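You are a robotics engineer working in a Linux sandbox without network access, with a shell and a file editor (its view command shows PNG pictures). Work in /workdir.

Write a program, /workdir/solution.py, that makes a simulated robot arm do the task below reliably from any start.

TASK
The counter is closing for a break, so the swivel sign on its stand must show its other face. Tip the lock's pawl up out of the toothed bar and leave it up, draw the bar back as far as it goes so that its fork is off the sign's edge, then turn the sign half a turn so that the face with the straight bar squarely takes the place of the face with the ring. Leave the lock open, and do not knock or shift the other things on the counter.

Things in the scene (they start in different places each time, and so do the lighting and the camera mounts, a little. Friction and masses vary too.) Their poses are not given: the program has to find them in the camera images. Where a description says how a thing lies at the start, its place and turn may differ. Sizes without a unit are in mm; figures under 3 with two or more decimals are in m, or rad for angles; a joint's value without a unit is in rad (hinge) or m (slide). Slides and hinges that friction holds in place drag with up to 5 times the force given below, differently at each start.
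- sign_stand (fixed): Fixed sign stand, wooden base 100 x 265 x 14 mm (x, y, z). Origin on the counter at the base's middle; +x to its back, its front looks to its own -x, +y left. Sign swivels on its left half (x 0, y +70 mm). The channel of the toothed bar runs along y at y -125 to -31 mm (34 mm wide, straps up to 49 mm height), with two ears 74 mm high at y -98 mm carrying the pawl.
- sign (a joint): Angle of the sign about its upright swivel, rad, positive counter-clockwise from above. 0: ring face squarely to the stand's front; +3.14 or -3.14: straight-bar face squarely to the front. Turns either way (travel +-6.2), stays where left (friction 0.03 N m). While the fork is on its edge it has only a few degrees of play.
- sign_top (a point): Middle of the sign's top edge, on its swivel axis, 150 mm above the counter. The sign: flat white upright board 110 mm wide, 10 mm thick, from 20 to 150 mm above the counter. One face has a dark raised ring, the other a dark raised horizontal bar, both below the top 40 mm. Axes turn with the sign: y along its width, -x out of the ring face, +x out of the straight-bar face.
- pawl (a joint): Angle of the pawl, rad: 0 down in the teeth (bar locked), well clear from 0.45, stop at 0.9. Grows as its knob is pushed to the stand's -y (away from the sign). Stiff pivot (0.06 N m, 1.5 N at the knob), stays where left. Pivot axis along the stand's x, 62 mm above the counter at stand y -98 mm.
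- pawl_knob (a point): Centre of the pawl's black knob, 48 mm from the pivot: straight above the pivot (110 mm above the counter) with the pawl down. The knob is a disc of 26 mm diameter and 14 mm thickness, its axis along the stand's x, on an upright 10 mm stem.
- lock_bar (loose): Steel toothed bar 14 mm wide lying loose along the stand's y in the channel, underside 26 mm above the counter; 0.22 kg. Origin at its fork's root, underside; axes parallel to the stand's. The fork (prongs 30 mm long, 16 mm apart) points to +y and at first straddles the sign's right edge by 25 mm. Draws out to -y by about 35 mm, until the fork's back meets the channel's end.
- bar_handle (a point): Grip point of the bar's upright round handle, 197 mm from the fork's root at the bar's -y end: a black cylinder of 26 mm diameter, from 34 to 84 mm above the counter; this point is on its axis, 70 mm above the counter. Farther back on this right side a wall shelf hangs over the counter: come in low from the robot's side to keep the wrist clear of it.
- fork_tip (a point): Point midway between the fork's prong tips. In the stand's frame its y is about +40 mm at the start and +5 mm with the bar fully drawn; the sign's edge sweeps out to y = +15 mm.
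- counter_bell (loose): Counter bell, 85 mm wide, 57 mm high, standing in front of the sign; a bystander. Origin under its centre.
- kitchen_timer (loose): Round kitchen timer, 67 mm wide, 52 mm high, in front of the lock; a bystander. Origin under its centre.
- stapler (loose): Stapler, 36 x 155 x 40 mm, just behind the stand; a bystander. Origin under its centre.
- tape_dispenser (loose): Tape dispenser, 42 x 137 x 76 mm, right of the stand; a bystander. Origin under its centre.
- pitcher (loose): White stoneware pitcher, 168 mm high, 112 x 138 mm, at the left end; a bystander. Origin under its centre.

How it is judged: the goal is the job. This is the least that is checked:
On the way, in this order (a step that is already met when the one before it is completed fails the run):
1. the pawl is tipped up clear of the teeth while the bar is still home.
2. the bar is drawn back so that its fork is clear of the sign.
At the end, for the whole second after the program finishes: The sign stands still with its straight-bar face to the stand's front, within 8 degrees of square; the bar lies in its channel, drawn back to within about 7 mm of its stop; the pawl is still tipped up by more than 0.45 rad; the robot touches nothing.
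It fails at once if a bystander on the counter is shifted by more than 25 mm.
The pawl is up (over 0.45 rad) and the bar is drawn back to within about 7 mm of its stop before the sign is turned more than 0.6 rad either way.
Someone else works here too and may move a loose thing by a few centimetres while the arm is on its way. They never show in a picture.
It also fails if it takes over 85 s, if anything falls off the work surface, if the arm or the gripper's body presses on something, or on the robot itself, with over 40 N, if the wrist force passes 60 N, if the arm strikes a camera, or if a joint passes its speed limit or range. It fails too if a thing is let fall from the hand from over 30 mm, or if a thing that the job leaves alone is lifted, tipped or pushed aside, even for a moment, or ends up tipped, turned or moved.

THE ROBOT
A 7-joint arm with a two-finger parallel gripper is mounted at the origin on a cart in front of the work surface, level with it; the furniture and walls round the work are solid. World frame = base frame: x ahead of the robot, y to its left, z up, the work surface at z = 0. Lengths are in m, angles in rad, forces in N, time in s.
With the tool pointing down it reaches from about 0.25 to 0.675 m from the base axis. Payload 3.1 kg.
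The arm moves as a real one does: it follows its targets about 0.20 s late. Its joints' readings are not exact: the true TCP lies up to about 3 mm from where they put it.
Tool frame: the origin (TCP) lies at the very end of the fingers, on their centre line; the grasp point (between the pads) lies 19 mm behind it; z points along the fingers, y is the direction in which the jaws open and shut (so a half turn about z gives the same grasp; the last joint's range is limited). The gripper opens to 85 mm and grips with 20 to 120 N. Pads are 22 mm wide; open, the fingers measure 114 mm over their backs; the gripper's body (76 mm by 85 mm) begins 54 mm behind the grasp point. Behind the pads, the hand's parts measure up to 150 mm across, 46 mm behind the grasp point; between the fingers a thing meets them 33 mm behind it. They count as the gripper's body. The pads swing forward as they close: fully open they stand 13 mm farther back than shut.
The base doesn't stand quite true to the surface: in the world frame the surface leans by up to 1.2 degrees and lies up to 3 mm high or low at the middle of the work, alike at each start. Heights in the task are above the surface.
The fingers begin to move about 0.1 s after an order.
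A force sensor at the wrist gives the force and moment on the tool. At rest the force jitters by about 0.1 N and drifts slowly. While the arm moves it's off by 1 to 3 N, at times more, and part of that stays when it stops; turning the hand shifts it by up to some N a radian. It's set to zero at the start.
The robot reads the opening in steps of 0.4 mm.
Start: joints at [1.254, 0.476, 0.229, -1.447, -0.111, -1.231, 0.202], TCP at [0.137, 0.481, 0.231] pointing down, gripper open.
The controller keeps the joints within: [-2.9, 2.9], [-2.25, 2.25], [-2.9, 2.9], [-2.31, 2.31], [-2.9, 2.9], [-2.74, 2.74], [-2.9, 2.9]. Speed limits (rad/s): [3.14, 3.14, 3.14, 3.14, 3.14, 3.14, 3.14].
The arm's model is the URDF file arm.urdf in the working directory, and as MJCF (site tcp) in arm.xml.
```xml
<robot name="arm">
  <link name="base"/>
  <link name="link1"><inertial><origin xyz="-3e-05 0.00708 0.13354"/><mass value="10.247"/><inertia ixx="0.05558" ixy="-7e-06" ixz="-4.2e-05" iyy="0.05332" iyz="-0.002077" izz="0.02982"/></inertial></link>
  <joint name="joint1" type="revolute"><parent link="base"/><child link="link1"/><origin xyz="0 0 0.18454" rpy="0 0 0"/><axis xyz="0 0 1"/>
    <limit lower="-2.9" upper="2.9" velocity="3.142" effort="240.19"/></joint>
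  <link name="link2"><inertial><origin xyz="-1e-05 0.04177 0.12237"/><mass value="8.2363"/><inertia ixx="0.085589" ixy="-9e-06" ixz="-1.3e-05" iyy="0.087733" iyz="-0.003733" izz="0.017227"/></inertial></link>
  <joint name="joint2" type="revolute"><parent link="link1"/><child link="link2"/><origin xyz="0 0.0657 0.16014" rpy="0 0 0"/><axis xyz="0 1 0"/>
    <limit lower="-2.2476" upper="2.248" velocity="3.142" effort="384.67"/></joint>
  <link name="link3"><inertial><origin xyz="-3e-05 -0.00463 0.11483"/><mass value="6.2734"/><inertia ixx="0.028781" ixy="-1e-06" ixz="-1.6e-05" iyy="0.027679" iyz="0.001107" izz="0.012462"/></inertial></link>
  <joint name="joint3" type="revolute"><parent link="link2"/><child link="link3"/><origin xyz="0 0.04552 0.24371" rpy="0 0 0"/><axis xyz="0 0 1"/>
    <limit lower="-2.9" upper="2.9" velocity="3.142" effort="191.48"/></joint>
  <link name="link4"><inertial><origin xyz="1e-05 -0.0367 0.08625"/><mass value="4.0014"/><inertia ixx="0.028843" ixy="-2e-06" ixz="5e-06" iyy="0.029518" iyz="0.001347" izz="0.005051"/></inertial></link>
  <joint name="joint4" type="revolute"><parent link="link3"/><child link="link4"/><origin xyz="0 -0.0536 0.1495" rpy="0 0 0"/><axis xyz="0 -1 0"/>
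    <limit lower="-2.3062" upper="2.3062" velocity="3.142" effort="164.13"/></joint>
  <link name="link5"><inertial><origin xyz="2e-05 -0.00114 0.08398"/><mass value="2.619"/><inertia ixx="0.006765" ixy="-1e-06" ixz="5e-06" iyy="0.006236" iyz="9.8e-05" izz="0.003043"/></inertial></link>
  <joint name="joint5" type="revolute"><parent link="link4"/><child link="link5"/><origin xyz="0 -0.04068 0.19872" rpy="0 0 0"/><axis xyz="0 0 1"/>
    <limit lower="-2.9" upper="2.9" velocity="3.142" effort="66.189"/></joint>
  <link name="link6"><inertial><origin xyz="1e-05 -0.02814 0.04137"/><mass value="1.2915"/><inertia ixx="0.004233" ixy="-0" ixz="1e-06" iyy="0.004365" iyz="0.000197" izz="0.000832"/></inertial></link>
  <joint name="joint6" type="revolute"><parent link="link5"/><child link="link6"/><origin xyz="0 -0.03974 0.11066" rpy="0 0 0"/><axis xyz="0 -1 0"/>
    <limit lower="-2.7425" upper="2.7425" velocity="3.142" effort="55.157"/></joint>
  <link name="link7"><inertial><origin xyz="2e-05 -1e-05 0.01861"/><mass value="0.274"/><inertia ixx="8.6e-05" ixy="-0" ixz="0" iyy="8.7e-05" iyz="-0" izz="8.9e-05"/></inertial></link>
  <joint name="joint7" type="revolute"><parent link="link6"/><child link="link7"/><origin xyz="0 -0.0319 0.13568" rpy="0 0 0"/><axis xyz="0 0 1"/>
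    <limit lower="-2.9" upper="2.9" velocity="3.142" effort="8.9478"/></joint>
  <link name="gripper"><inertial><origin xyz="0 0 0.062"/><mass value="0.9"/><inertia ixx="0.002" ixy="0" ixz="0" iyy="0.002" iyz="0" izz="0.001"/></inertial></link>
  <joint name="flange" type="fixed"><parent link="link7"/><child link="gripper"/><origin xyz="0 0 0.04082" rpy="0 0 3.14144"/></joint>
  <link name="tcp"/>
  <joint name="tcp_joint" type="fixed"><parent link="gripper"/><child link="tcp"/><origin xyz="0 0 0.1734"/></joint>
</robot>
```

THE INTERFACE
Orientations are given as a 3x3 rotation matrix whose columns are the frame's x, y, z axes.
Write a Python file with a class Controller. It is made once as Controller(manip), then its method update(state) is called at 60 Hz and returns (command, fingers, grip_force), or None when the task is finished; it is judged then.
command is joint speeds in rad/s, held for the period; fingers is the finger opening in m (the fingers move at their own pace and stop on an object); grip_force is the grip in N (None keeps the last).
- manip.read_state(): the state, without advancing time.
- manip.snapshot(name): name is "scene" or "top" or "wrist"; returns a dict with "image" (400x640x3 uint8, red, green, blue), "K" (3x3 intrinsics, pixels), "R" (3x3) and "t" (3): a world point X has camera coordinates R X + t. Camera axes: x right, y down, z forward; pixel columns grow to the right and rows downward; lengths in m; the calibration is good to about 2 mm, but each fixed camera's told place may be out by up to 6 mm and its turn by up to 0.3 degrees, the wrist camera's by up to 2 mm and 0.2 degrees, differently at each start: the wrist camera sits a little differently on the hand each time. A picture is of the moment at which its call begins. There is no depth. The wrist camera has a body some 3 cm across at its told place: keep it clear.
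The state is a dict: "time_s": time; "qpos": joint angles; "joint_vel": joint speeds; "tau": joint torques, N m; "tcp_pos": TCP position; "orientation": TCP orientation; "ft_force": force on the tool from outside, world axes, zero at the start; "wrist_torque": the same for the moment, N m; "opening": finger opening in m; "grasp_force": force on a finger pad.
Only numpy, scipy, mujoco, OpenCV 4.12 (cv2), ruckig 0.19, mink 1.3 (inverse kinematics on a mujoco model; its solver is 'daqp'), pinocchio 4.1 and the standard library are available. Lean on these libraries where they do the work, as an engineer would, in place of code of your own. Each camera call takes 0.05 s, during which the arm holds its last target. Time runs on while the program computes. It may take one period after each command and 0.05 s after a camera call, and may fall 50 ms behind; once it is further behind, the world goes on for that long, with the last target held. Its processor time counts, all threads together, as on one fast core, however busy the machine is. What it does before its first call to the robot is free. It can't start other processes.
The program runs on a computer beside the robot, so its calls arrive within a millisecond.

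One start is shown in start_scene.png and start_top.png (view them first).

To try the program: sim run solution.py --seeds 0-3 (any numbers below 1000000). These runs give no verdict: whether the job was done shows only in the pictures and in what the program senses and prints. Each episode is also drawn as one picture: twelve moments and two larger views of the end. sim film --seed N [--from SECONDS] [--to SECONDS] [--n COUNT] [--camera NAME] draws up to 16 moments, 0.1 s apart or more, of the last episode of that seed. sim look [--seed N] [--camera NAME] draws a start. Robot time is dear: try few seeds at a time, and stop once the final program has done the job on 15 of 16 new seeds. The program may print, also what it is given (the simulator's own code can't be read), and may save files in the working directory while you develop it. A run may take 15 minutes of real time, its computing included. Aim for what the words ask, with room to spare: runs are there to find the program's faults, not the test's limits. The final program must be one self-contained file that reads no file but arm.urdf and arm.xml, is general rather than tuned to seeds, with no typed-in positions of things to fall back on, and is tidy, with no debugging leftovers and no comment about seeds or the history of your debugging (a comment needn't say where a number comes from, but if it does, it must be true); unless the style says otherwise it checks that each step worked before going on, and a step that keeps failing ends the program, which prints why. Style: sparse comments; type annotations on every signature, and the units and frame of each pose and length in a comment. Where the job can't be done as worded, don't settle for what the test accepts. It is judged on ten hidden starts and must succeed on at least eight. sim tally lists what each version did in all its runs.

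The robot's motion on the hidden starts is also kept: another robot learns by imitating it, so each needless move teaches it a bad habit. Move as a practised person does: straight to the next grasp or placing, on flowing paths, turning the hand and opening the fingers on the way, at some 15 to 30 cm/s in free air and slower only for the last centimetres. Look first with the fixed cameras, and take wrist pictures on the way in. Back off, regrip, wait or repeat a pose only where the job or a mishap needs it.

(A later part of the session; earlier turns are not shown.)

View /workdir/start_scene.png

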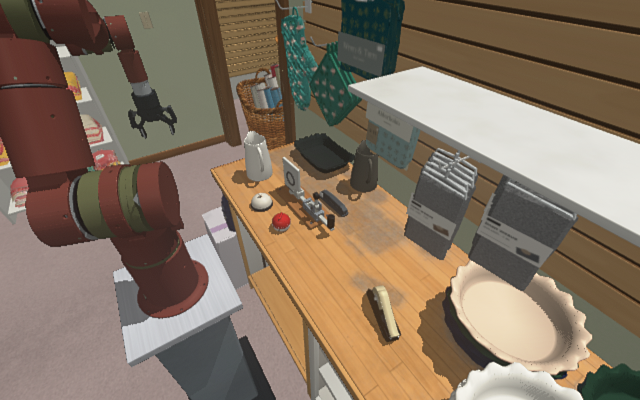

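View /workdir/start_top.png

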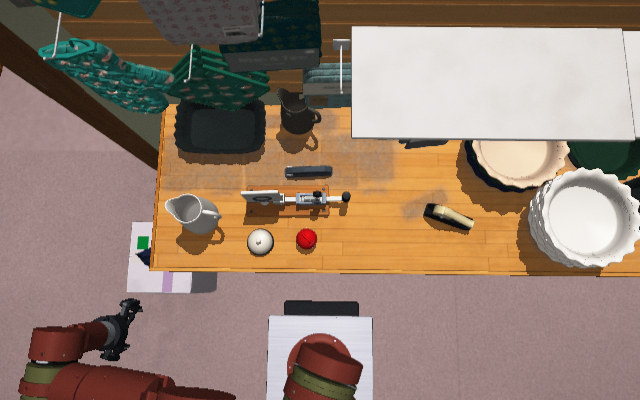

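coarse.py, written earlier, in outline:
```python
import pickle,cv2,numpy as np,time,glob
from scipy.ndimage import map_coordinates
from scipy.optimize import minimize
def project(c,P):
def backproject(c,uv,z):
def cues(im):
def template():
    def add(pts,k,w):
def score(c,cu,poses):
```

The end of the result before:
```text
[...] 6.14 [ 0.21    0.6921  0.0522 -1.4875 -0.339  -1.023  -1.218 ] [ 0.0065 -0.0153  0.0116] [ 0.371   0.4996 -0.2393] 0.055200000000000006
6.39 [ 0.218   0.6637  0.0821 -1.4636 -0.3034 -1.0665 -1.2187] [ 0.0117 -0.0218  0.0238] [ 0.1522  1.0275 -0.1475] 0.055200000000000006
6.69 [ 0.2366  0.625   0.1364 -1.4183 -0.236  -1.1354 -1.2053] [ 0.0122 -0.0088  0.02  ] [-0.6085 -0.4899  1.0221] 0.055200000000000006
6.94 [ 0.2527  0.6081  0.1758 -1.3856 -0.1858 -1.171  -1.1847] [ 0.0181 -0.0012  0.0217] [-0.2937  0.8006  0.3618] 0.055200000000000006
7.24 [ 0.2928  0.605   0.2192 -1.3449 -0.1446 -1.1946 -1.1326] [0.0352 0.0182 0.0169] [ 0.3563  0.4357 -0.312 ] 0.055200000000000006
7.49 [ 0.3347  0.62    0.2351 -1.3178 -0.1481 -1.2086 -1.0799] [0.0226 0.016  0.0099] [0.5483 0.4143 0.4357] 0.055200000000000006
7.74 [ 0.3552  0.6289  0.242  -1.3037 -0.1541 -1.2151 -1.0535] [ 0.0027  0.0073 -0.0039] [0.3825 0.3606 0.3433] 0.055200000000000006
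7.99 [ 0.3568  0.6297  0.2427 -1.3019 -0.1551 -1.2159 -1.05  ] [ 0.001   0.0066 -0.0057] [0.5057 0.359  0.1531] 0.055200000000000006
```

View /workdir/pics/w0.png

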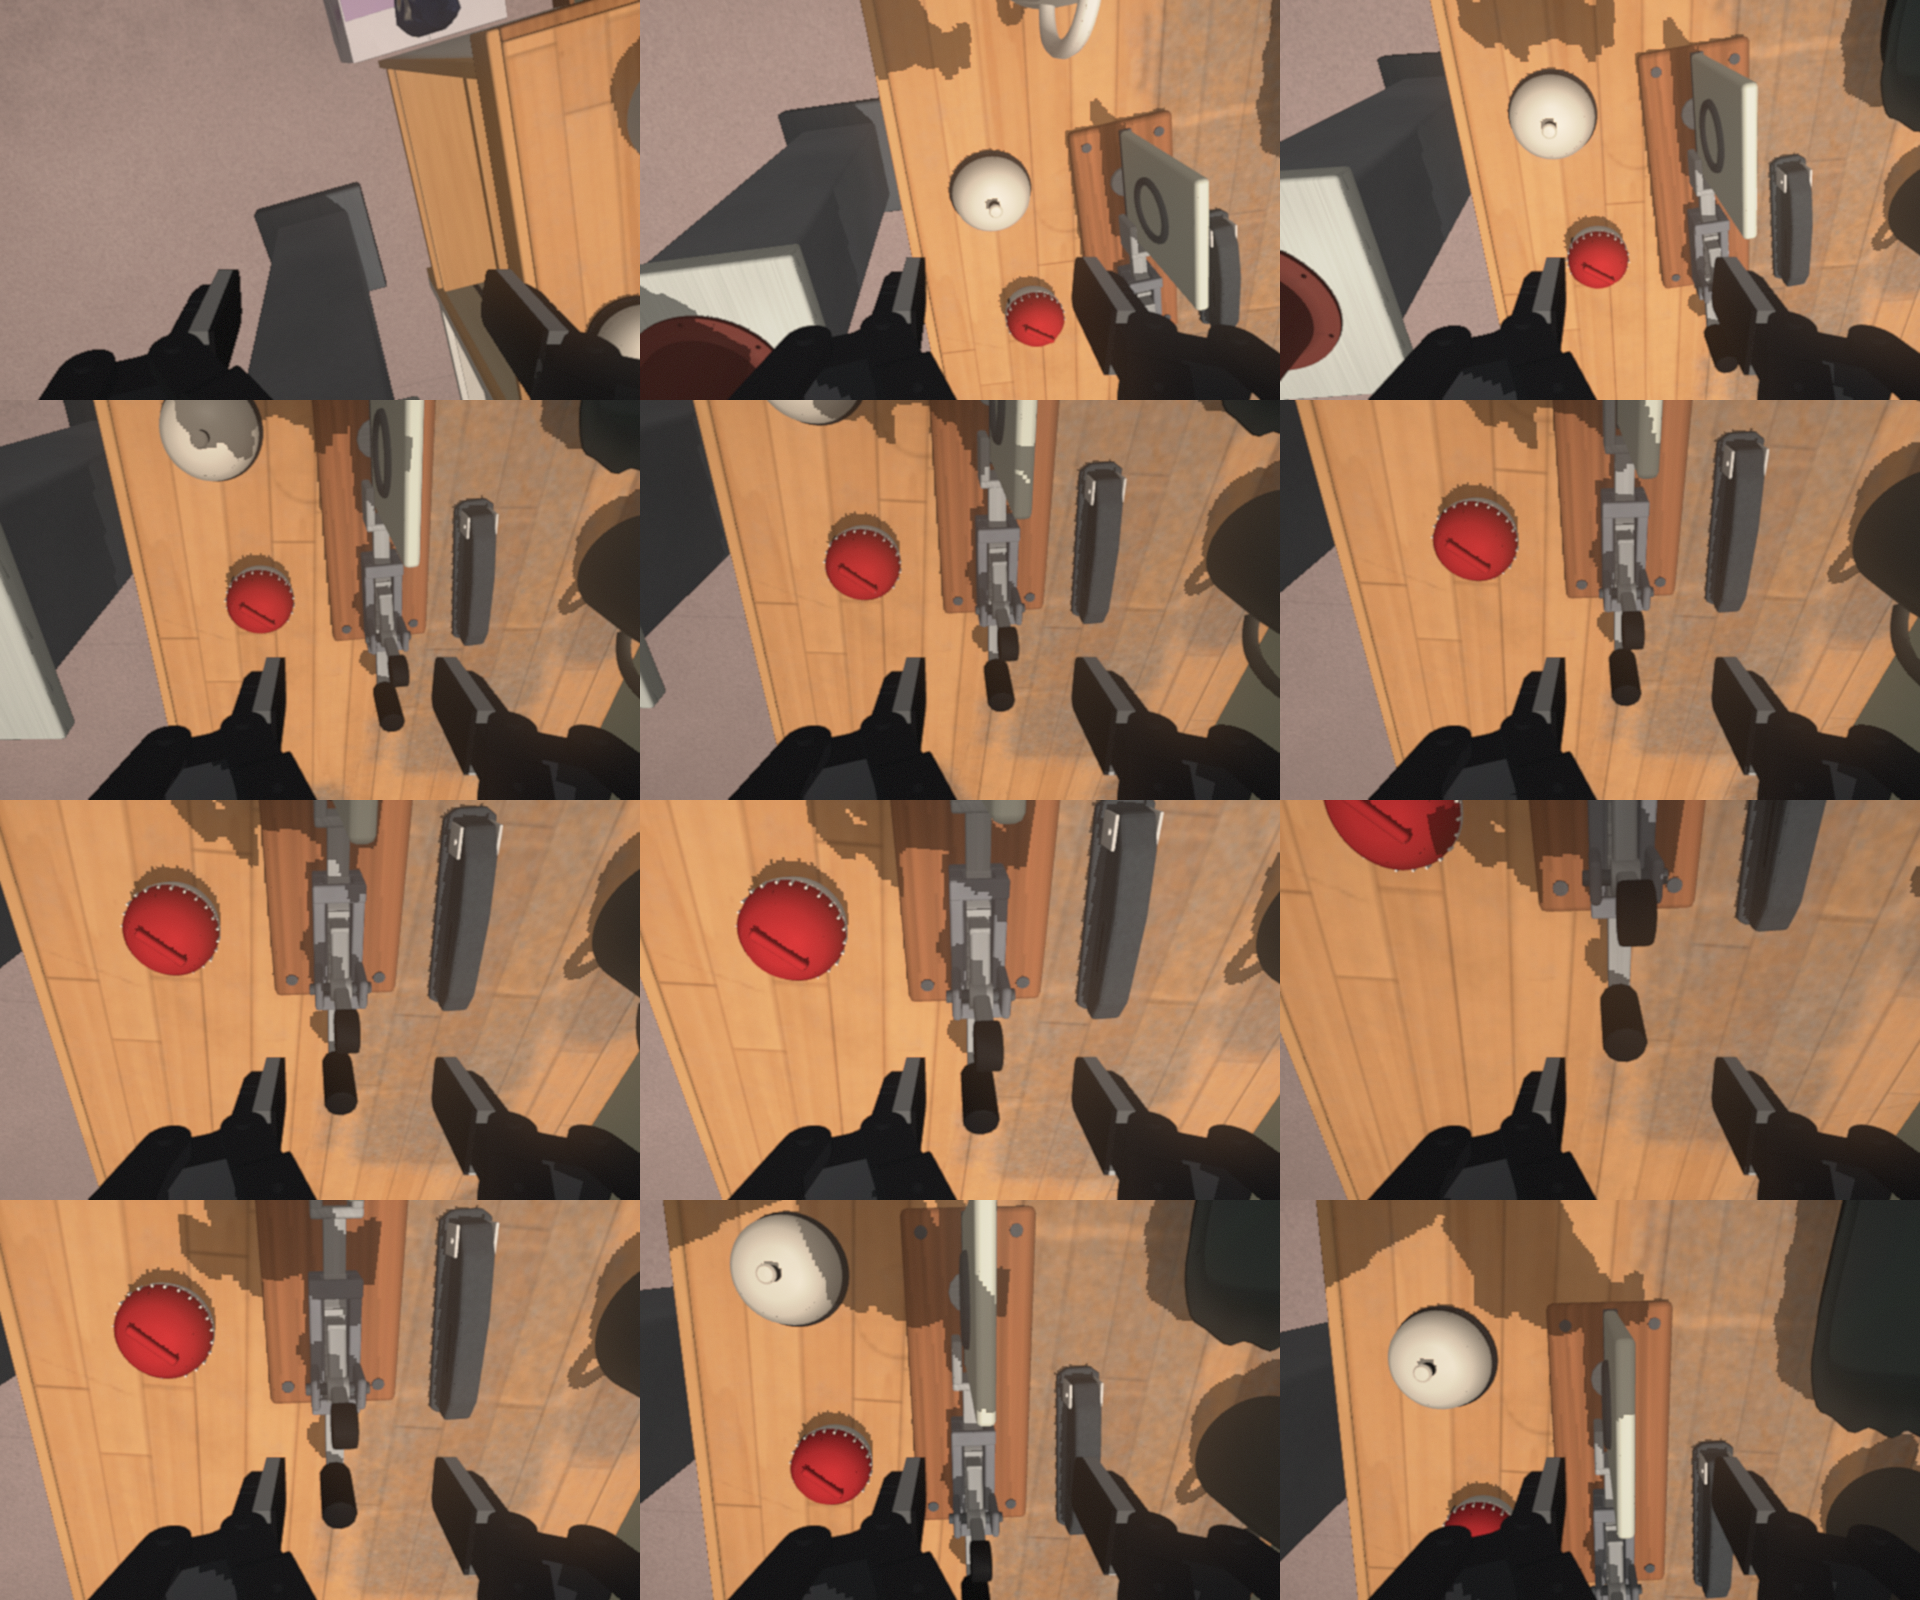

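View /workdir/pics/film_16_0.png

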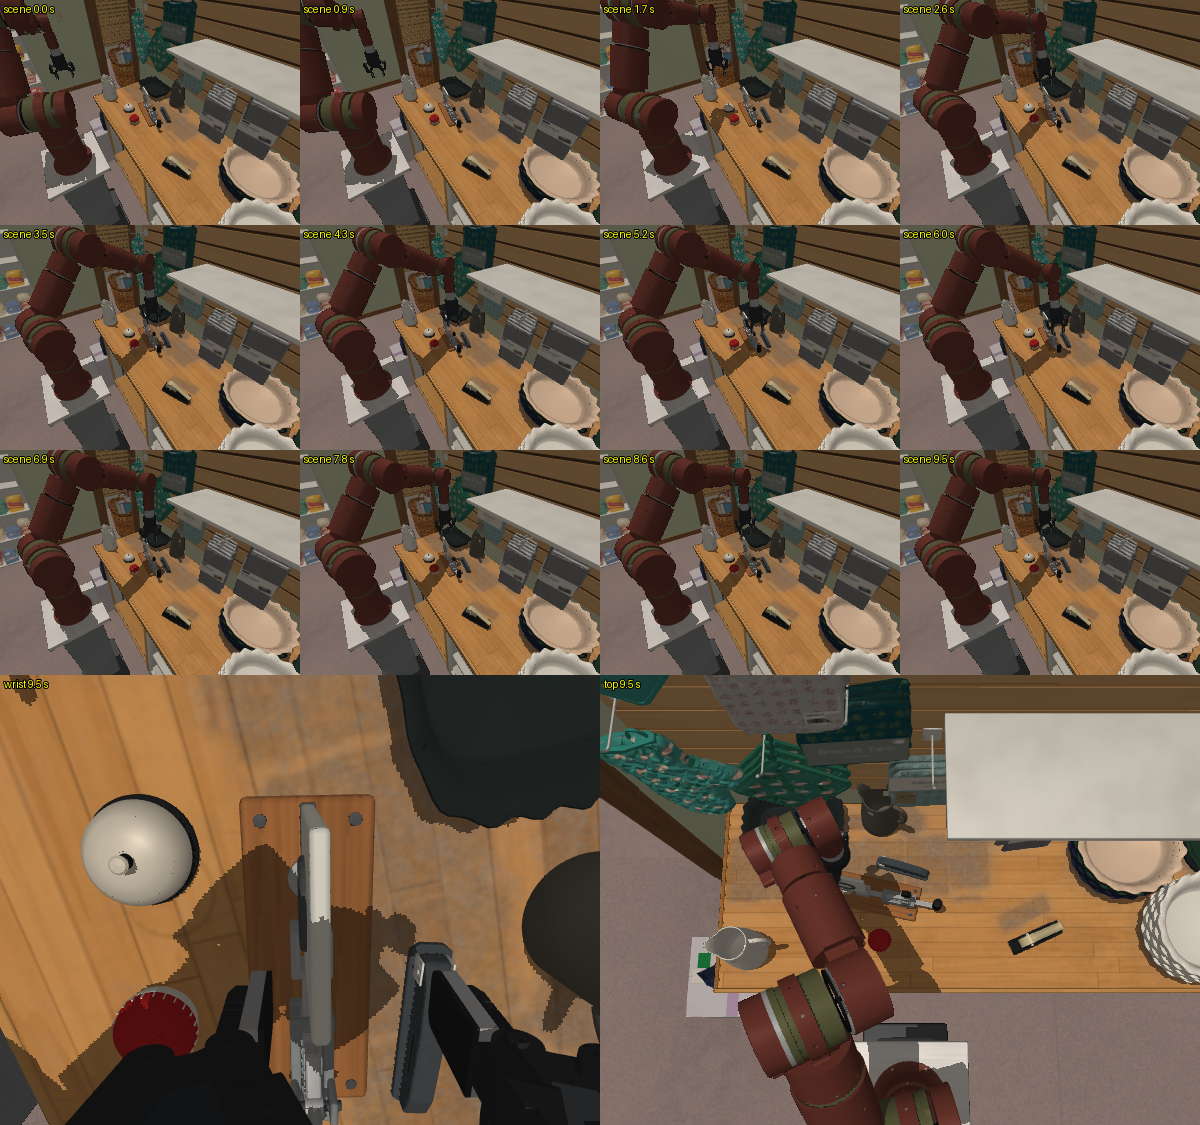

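```bash
cd /workdir; cat > v5.py <<'E'
import pickle,numpy as np,glob
from scipy.optimize import least_squares
from scipy.signal import lfilter
np.set_printoptions(precision=4,suppress=True,linewidth=160)
for f in sorted(glob.glob('data/probe*'))[:4]:
    d=pickle.load(open(f,'rb'))
    t=np.array([s['time_s'] for s,q in d['log']]);Q=np.array([q for s,q in d['log']]);M=np.array([s['qpos'] for s,q in d['log']])
    print(f,t[:4])
    tt=np.arange(0,t[-1],.002)
    def mod(p,j):
        r=Q[np.clip(np.searchsorted(t,tt-p[0],side='right')-1,0,None),j]*0+np.interp(tt-p[0],t,Q[:,j])
        r0=r[0];r=r-r0
        for tau in p[1:3]:
            a=np.exp(-.002/abs(tau));r=lfilter([1-a],[1,-a],r)
        return np.interp(t,tt,r+r0)
    r=least_squares(lambda p:(mod(p,0)-M[:,0]),[.05,.05,.1]);print(r.x,np.std(r.fun))
    E=np.array([M[:,j]-mod(r.x,j) for j in range(7)]).T
    if '514' in f:
        for i in list(range(0,40,4))+list(range(40,len(t),20)): print(round(t[i],2),E[i]*1000)
    else: print(E[-1]*1000)
E
python v5.py
```

```text
data/probe_0.514_0.144.pkl [0.     0.2583 0.275  0.2917]
[0.1045 0.0001 0.1068] 0.0005427444069543923
0.0 [ 0.1383  0.0586  0.0364  0.0552 -0.0278  0.0253  0.2144]
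0.31 [ 0.3005  0.2025  0.0945  0.0693 -0.0484  0.0492  0.4958]
0.38 [ 0.4205  0.2343  0.1343  0.1354 -0.08    0.086   0.4648]
0.44 [ 0.8985  0.0054  0.8024  0.4785 -0.2153  0.3555 -0.5025]
0.51 [ 1.1633 -1.4733  1.2173  2.2927 -1.06    1.1224 -1.092 ]
0.57 [ 0.9058 -3.1402  0.6369  4.6489 -1.7762  0.7977 -1.3898]
0.64 [ 0.433  -4.4702 -0.0518  5.4505 -1.7269  0.4282 -1.5111]
0.71 [ 0.0249 -5.1995 -0.3585  5.3552 -1.6938  0.2488 -1.4377]
0.78 [-0.0541 -5.3619 -0.3342  5.2784 -1.7428  0.287  -1.2486]
0.84 [-0.0213 -5.4082 -0.2718  5.294  -1.7777  0.3131 -1.0297]
0.91 [-0.0476 -5.4913 -0.3111  5.3205 -1.8557  0.33   -0.8512]
1.24 [-0.0594 -5.9662 -0.4702  3.12    0.0371  0.502   0.2973]
1.58 [-0.378  -8.0132 -0.6652  3.0252  0.0118  0.9026  1.0699]
1.96 [ 0.4893 -8.1545 -0.227   2.5553  0.7069  1.0607  1.8115]
2.34 [-0.2516 -7.724  -0.3667  2.999   0.8226 -1.7586  1.5116]
2.78 [ 0.3898 -6.767  -0.3709  5.8107  0.0773 -1.5611  1.7736]
3.16 [ 0.0985 -6.6072 -0.651   6.3984 -1.2678 -2.0494  0.5101]
3.54 [ 0.0919 -6.4707 -0.567   6.4943 -1.5197 -1.1827  0.0412]
3.88 [-0.0407 -6.2465 -0.7086  6.1096 -1.5567 -0.4377 -0.6221]
4.21 [-0.0234 -6.5334 -0.7945  6.1461 -1.6254 -0.0372 -0.1599]
4.59 [ 0.2525 -6.0301 -0.5954  5.9967 -1.574   0.3722 -0.1591]
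4.92 [-0.7801 -5.6212 -1.0431  5.9064 -1.6816  0.0554 -0.1347]
5.26 [-0.8281 -7.4089 -1.0544  6.0293 -1.6594 -0.2753  0.384 ]
5.59 [ 0.3203 -6.6501 -0.568   6.1103 -1.5654 -0.0482  0.0438]
5.98 [ 0.062  -6.2412 -0.9202  5.9385 -1.7854  0.1978 -0.0394]
6.31 [-1.356  -6.0043 -1.3315  5.6636 -1.6488  0.0986  0.0958]
6.69 [ 0.0945 -6.833  -0.8383  6.1436 -1.5812  0.1817  0.0007]
7.02 [-0.097  -6.1986 -0.9323  5.9267 -1.7463  0.3883  0.044 ]
7.41 [-0.5702 -6.9356 -1.4892  5.3156  0.0016 -0.0053 -0.8197]
7.74 [-0.0263 -6.1945 -0.9922  5.7719 -1.1809  0.0048 -0.423 ]
data/probe_0.533_0.142.pkl [0.     0.25   0.2667 0.2833]
[0.1053 0.0009 0.1054] 0.0005361215858377695
[-0.6822 -6.5098 -1.0346  5.8354 -1.5573 -0.0846  0.0435]
data/probe_0.560_0.104.pkl [0.     0.2167 0.2333 0.25  ]
[0.106  0.0002 0.1051] 0.0005340497599866783
[-0.643  -6.5836 -1.0428  5.7656 -1.5746 -0.0781  0.0376]
data/probe_0.573_0.138.pkl [0.     0.2167 0.2333 0.25  ]
[0.1072 0.0002 0.1037] 0.0005381216683277101
[-0.6639 -6.6491 -1.0642  5.7174 -1.5613 -0.0749  0.0252]
```

```bash
cd /workdir; cat > v6.py <<'E'
import pickle,cv2,numpy as np,glob
rows=[]
for i,f in enumerate(sorted(glob.glob('data/probe*'))):
    d=pickle.load(open(f,'rb'))
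    ims=[cv2.resize(d['pics'][k]['image'][:340,250:490,::-1],None,fx=1.6,fy=1.6,interpolation=cv2.INTER_CUBIC) for k in (2,3,5,7,11)]
    rows.append(np.hstack(ims))
cv2.imwrite('pics/wz.png',np.vstack(rows[1:]))
E
python v6.py
```

View /workdir/pics/wz.png

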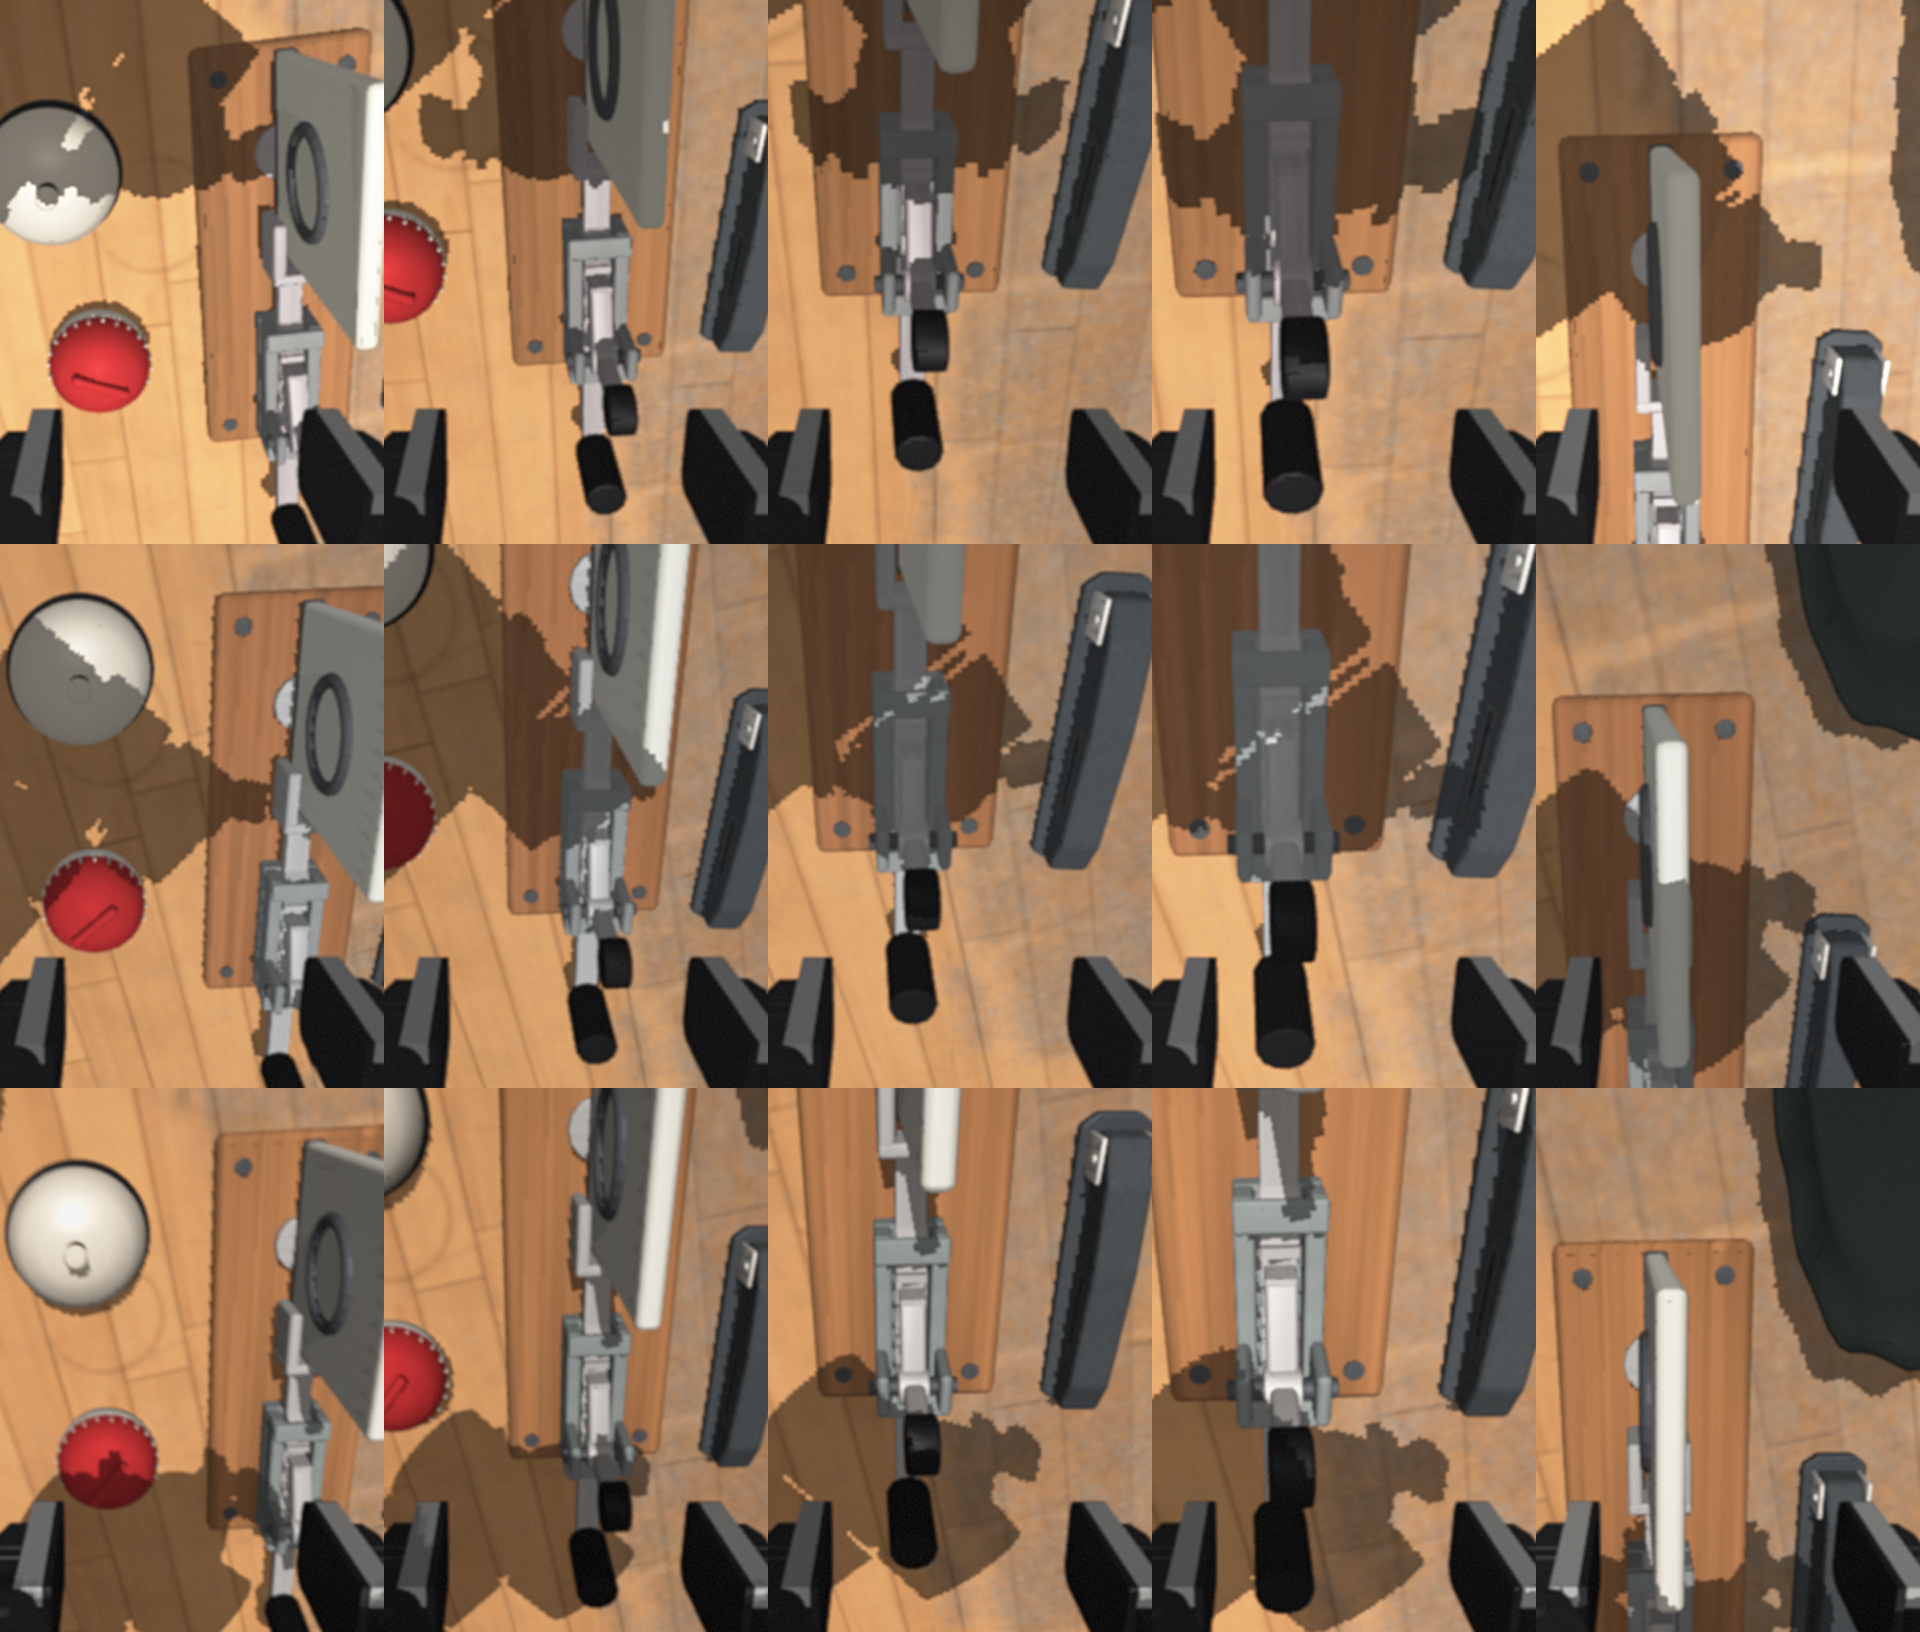

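```bash
cd /workdir; cat > fine.py <<'E'
import pickle,cv2,numpy as np,glob,time
from scipy.spatial.transform import Rotation as Rot
from scipy.optimize import least_squares
from coarse import project
np.set_printoptions(precision=2,suppress=True,linewidth=170)
A=np.linspace(0,2*np.pi,24,endpoint=False);C,S,Z=np.cos(A),np.sin(A),0*A
def cyl(r,h,axis):
    ring=np.c_[r*C,r*S,Z];p=np.r_[ring+[0,0,h/2],ring-[0,0,h/2]]
    return p if axis==2 else p[:,::-1]
KN,HA,SC=cyl(.013,.014,0),cyl(.013,.05,2),cyl(.0045,.001,2)
def outline(c,P,n=32):
    h=cv2.convexHull(project(c,P).astype(np.float32))[:,0];h=np.r_[h,h[:1]]
    s=np.r_[0,np.cumsum(np.linalg.norm(np.diff(h,axis=0),axis=1))];u=np.linspace(0,s[-1],n,endpoint=False)
    p=np.c_[np.interp(u,s,h[:,0]),np.interp(u,s,h[:,1])];t=np.roll(p,-1,0)-np.roll(p,1,0)
    return p,np.c_[t[:,1],-t[:,0]]/np.linalg.norm(t,axis=1)[:,None]
def contrast(cue,p,n,sh,w):
    g=lambda q:cv2.remap(cue,(q+sh[:,None]).astype(np.float32),None,cv2.INTER_LINEAR,borderMode=cv2.BORDER_REPLICATE)
    return np.sqrt(np.clip(g(p+w*n)-g(p-w*n),0,None)).mean(1)**2
def locate(cue,c,P,R):
    p,n=outline(c,P);b=np.zeros(2)
    for r,st,w in((R,1,2),(1.5,.25,1.2)):
        g=np.arange(-r,r+st/2,st);sh=b+np.stack(np.meshgrid(g,g),-1).reshape(-1,2)
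        s=contrast(cue,p,n,sh,w);b=sh[s.argmax()]
        if st==1:q=s.max()
    return b,q,p
def cues(im):
    f=cv2.GaussianBlur(im.astype(np.float32),(0,0),.7)
    return (f[...,0]-f[...,2])/(f[...,0]+10),np.log(f[...,0]+15)
def w(x,P): return x[:3]+Rot.from_rotvec(x[3:6]).apply(P)
def pts(x,sp): return np.array([(-sp[0],-sp[1],sp[2]),(sp[0],-sp[1],sp[2]),(-sp[0],sp[1],sp[2]),(sp[0],sp[1],sp[2]),(0,-.098,.11),(x[6],-.187+x[7],.059)])
if __name__=='__main__':
  sp=np.array([.037,.12,.0145]);ALL=[];X=[];rows=[]
  for f in sorted(glob.glob('data/probe*')):
    d=pickle.load(open(f,'rb'));x=np.r_[d['pose'][:2],0,0,0,d['pose'][2],0,0];x0=x.copy();obs=[];ims=[]
    for k in range(2,12):
        c=d['pics'][k];ch,lg=cues(c['image']);im=c['image'][...,::-1].copy();o=[]
        for i,P in enumerate(pts(x,sp)):
            uv=project(c,w(x,P))
            if not(10<uv[0]<630 and 10<uv[1]<390):continue
            b,q,p=locate(ch if i<4 else lg,c,w(x,P+[SC,SC,SC,SC,KN,HA][i]),18 if k==2 else 8)
            ok=q>(.25 if i<4 else .7);o.append(f'{i}:{q:.2f}{b}')
            if ok:obs.append((c,i,uv+b))
            for a in p+b: cv2.circle(im,tuple((a*8).astype(int)),3,(0,255,0) if ok else (0,0,255),-1,shift=3)
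        print(k,*o);ims.append(im[:380,250:450])
        r=least_squares(lambda x:np.r_[np.concatenate([(project(c,w(x,pts(x,sp)[i]))-uv)/.7 for c,i,uv in obs]),(x-x0)/[.01,.01,.004,.015,.015,.02,.002,.002]],x,loss='soft_l1',x_scale=.01);x=r.x
        print('    ',x*1000)
    ALL.append(obs);X.append(x);rows.append(np.hstack(ims))
  cv2.imwrite('pics/fit.png',np.vstack(rows))
  def res(y):
    return np.concatenate([project(c,w(y[3+8*j:11+8*j],pts(y[3+8*j:11+8*j],y[:3])[i]))-uv for j,obs in enumerate(ALL) for c,i,uv in obs])
  r=least_squares(res,np.r_[sp,np.concatenate(X)],loss='soft_l1',x_scale=.01);print(r.x[:3]*1000);print(r.x[3:].reshape(-1,8)*1000,np.std(r.fun),np.median(abs(r.fun)))
E
python fine.py
```

View /workdir/pics/fit.png

```text
2 0:0.40[4.5  7.25] 1:0.10[-12.25  -8.25] 2:0.04[ 1.75 19.5 ] 3:0.04[-5.25 19.5 ] 4:0.11[ -7.75 -10.  ] 5:0.36[4.   4.75]
     [518.89 134.81   1.07  -1.54   0.59  91.06   0.     0.  ]
3 0:0.41[-0.5  0.5] 1:0.42[-5.  -0.5] 4:0.56[-2.75  0.5 ] 5:0.70[-1.5 -1.5]
     [517.59 132.2   -2.11   3.12   8.59  98.18   0.     0.  ]
4 0:0.41[-0.25  0.5 ] 1:0.43[-4.   -0.25] 4:0.60[-2.25  0.75] 5:0.73[-1.5  0. ]
     [517.1  128.33  -7.42   4.93  16.37  99.83  -0.62  -1.27]
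5 0:0.42[ 0.   -0.25] 1:0.41[-2.5 -0.5] 4:0.63[-1.75  1.25] 5:0.87[0.   1.75]
     [517.07 126.6  -10.31   4.19  24.29  98.1   -0.26  -3.11]
6 0:0.42[-0.25 -0.75] 1:0.43[-1.75 -0.75] 4:0.63[-2.75  2.  ] 5:0.96[-0.25  1.75]
     [517.16 126.58 -10.77   3.17  31.71  94.39  -0.1   -4.47]
7 0:0.42[ 0.  -0.5] 1:0.42[-1.25 -0.5 ] 4:0.60[-3.75  3.25] 5:0.98[0.   1.25]
     [517.39 126.37 -11.49   1.52  38.11  91.    -0.    -5.26]
8 0:0.40[-1.   -5.25] 1:0.38[-1.25 -6.  ] 4:0.61[-7.   -4.25] 5:0.90[-1.   -3.25]
     [524.34 131.32  -4.91  -2.83 166.43  12.95  -0.97  -2.5 ]
9 0:0.43[0.5 0. ] 1:0.41[-1.   -1.75] 4:0.01[ 9.  -4.5] 5:0.39[-2.75 -2.25]
     [524.5  131.4   -4.91  -2.76 175.27  10.45  -1.17  -2.59]
10 0:0.50[ 1.25 -0.25] 1:0.47[-0.25  0.5 ] 2:0.01[-6.   -5.75] 3:0.02[4.75 2.  ] 4:0.02[-9.5  2. ]
     [524.92 131.29  -5.1   -2.88 177.85   7.17  -1.1   -2.6 ]
11 0:0.12[-2.25 -7.25] 1:0.50[0.5  2.25] 2:0.01[9.5  0.25] 3:0.02[4.   0.75]
     [524.88 131.4   -4.78  -2.73 173.86   7.91  -1.01  -2.44]
2 0:0.48[ 1.75 -2.25] 1:0.13[ 0.   -3.25] 2:0.44[-1.5  7. ] 3:0.26[-7.25  6.25] 4:0.29[-19.5  19.5] 5:0.93[1.5 0. ]
     [534.64 134.31 -14.44 -13.27   1.27 -18.15   0.04  -5.61]
3 0:0.50[-1.75 -1.75] 1:0.48[-3.25 -2.  ] 4:1.21[-0.75  1.25] 5:1.35[-2.  -1.5]
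     [533.06 135.33 -12.93   7.66  13.58 -20.93   0.46  -5.93]
4 0:0.50[-1.25 -1.75] 1:0.49[-2.25 -1.75] 4:1.21[-1.25  0.  ] 5:1.39[-1.5 -0.5]
     [532.27 135.81 -12.69  15.96  18.59 -22.43   0.7   -6.82]
5 0:0.50[-1.   -1.75] 1:0.50[-1.75 -1.75] 4:1.27[-1.75 -0.75] 5:1.46[-1.5 -0.5]
     [531.88 136.21 -12.61  18.85  18.49 -23.08   0.79  -7.26]
6 0:0.50[-1.   -1.75] 1:0.50[-1.5  -1.75] 4:1.28[-1.75 -0.75] 5:1.50[-1.5  -0.25]
     [531.51 136.8  -12.2   20.98  17.91 -23.3    0.82  -7.63]
7 0:0.50[-0.5  -1.25] 1:0.50[-0.75 -1.25] 4:1.16[-0.75  0.25] 5:1.48[-1.    0.75]
     [531.25 137.29 -11.63  24.49  17.82 -22.7    0.71  -8.21]
8 0:0.48[-1.75 -7.5 ] 1:0.44[-0.75 -7.75] 4:0.48[-1.25 -9.5 ] 5:1.52[-1.5  -6.75]
     [530.57 140.4   -7.21  19.62  18.6  -20.94   0.38  -6.18]
9 0:0.50[ 0.75 -2.  ] 1:0.49[-1.5  -1.75] 4:1.34[-1. -3.] 5:1.21[-0.5  -2.25]
     [530.44 141.7   -5.53  16.45  16.38 -19.96   0.22  -5.22]
10 0:0.23[2.   0.25] 1:0.50[-1.   0.5] 4:0.88[0.25 1.  ]
     [530.45 141.63  -5.52  17.09  17.93 -21.43   0.41  -5.23]
11 0:0.16[ 3.25 -2.5 ] 1:0.50[-0.25  2.  ] 2:0.45[3. 7.] 3:0.46[-2.75  6.75]
     [530.89 138.61  -9.84  21.88  18.64 -23.21   0.6   -6.86]
2 0:0.50[-1.5  3. ] 1:0.12[-0.75 -1.75] 2:0.50[-7.25 15.75] 3:0.12[-14.   14.5] 4:0.22[-5.5  -6.25] 5:0.96[-2.25  2.75]
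     [ 555.76   91.94   -9.24    7.73   -6.35 -207.47   -0.08   -1.74]
3 0:0.51[-2.   -1.75] 1:0.47[-3.75 -2.25] 4:1.25[-0.75 -1.5 ] 5:1.23[-2.    0.25]
     [ 554.68   92.15  -11.36   14.33    8.53 -215.01    0.76   -4.62]
4 0:0.51[-1.25 -1.  ] 1:0.50[-2.5  -1.25] 4:1.14[-1.25 -0.75] 5:1.33[-2.  0.]
     [ 554.14   93.22  -10.71   16.58   12.74 -217.78    0.87   -5.11]
5 0:0.52[-1.25 -1.  ] 1:0.49[-2.25 -1.5 ] 4:1.28[-2.  -0.5] 5:1.33[-1.75  0.  ]
     [ 553.84   95.49   -8.1    15.32   12.81 -218.67    0.77   -4.55]
6 0:0.50[-0.25 -0.75] 1:0.47[-2.   -1.25] 4:1.16[-1.5 -0.5] 5:1.19[-0.75 -1.25]
     [ 553.71   96.12   -7.53   15.75   11.77 -218.94    0.81   -4.37]
7 0:0.50[ 0.25 -0.25] 1:0.47[-1.75 -1.  ] 4:1.07[-0.75  0.75] 5:1.18[-0.75 -0.25]
     [ 553.52   95.89   -7.85   19.56   11.5  -218.8     0.82   -4.83]
8 0:0.46[-0.75 -4.75] 1:0.48[-2.25 -6.  ] 4:0.96[-1.75 -8.75] 5:1.39[-1.25 -4.75]
     [ 553.94  100.94   -1.      7.15    6.97 -214.51    0.12   -1.2 ]
9 0:0.47[ 1.25 -0.25] 1:0.46[-3.5  -0.75] 4:0.97[-0.75 -0.25] 5:0.88[ 0.   -3.25]
     [ 553.85  101.04   -0.96    7.46    7.21 -214.41    0.19   -1.02]
10 0:0.10[1.5 1.5] 1:0.47[-2.  0.] 2:0.07[2.25 9.5 ] 4:0.88[0.75 0.5 ]
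     [ 553.44  101.13   -0.93    8.68   13.86 -217.21    0.74   -1.05]
11 0:0.13[ 9.5  -6.75] 1:0.50[-0.5   0.25] 2:0.25[2.75 9.5 ] 3:0.32[-4.   9.5]
     [ 553.38   98.54   -4.6    11.85   13.38 -218.78    0.86   -2.41]
2 0:0.48[-0.75  4.25] 1:0.13[-3.25  2.25] 2:0.47[-6.5 18.5] 3:0.10[-13.25  17.5 ] 4:0.36[ -8.25 -16.75] 5:0.91[-2.75  2.5 ]
     [ 569.32  122.83  -11.      9.     -7.01 -184.04   -0.96   -1.02]
3 0:0.52[-2.25 -1.5 ] 1:0.50[-4. -2.] 4:1.12[-1.5  -1.25] 5:1.16[-1.5  1.5]
     [ 568.07  122.84  -12.99   12.49    5.21 -193.26    0.8    -3.81]
4 0:0.51[-1.5  -1.25] 1:0.54[-2.5  -1.75] 4:1.03[-1.5 -1. ] 5:1.10[-1.75  0.75]
     [ 567.43  123.87  -12.56   16.43   10.37 -196.24    1.2    -5.24]
5 0:0.51[-1.25 -1.25] 1:0.55[-2.5  -1.75] 4:1.03[-2.5 -1. ] 5:1.16[-2.  0.]
     [ 567.13  126.41   -9.8    13.95    9.2  -197.12    1.11   -4.71]
6 0:0.53[-0.5  -0.75] 1:0.54[-2.5  -1.75] 4:0.94[-2.25 -0.75] 5:1.09[-1.75 -0.5 ]
     [ 566.95  127.47   -8.75   13.4     7.63 -197.26    1.01   -4.43]
7 0:0.51[-0.5 -0.5] 1:0.54[-2.5 -1.5] 4:0.82[-2.   0.5] 5:1.11[-1.25 -0.5 ]
     [ 566.64  127.77   -8.42   16.51    6.78 -197.02    1.05   -4.58]
8 0:0.54[-1.   -4.75] 1:0.54[-2.75 -5.75] 4:1.15[-2.25 -8.  ] 5:1.22[-1.75 -4.  ]
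     [ 566.76  132.75   -1.75    5.42    3.12 -192.72    0.39   -1.3 ]
9 0:0.52[ 1.25 -1.25] 1:0.52[-3.5 -2. ] 4:0.96[-0.75 -1.25] 5:0.77[-0.5  -4.25]
     [ 566.69  132.98   -1.61    6.18    3.18 -192.64    0.41   -1.19]
10 0:0.09[ 2.25 -1.25] 1:0.52[-2.25 -1.25] 2:0.19[1.5 9.5] 3:0.25[-5.5  9.5] 4:0.76[-0.25  0.  ]
     [ 566.14  133.1    -1.64    7.58    9.78 -194.69    0.96   -1.32]
11 0:0.15[ 8.5  -8.25] 1:0.52[-1.   -0.25] 2:0.29[2.25 9.5 ] 3:0.38[-4.25  9.5 ]
     [ 565.96  130.7    -5.05   10.04    9.3  -194.77    0.98   -2.41]
[ 34.83 115.03  16.86]
[[ 514.92  128.8    -2.78   -8.42   22.71  101.72   -0.06    1.98]
 [ 530.28  140.92   -4.04  -26.03   17.57  -24.65    0.37    1.65]
 [ 552.35   97.76   -3.7   -26.42   18.12 -215.21    0.34    3.59]
 [ 565.12  129.63   -4.54  -27.35   12.81 -191.41    0.39    3.13]] 0.562305123857147 0.22447692602196412
```

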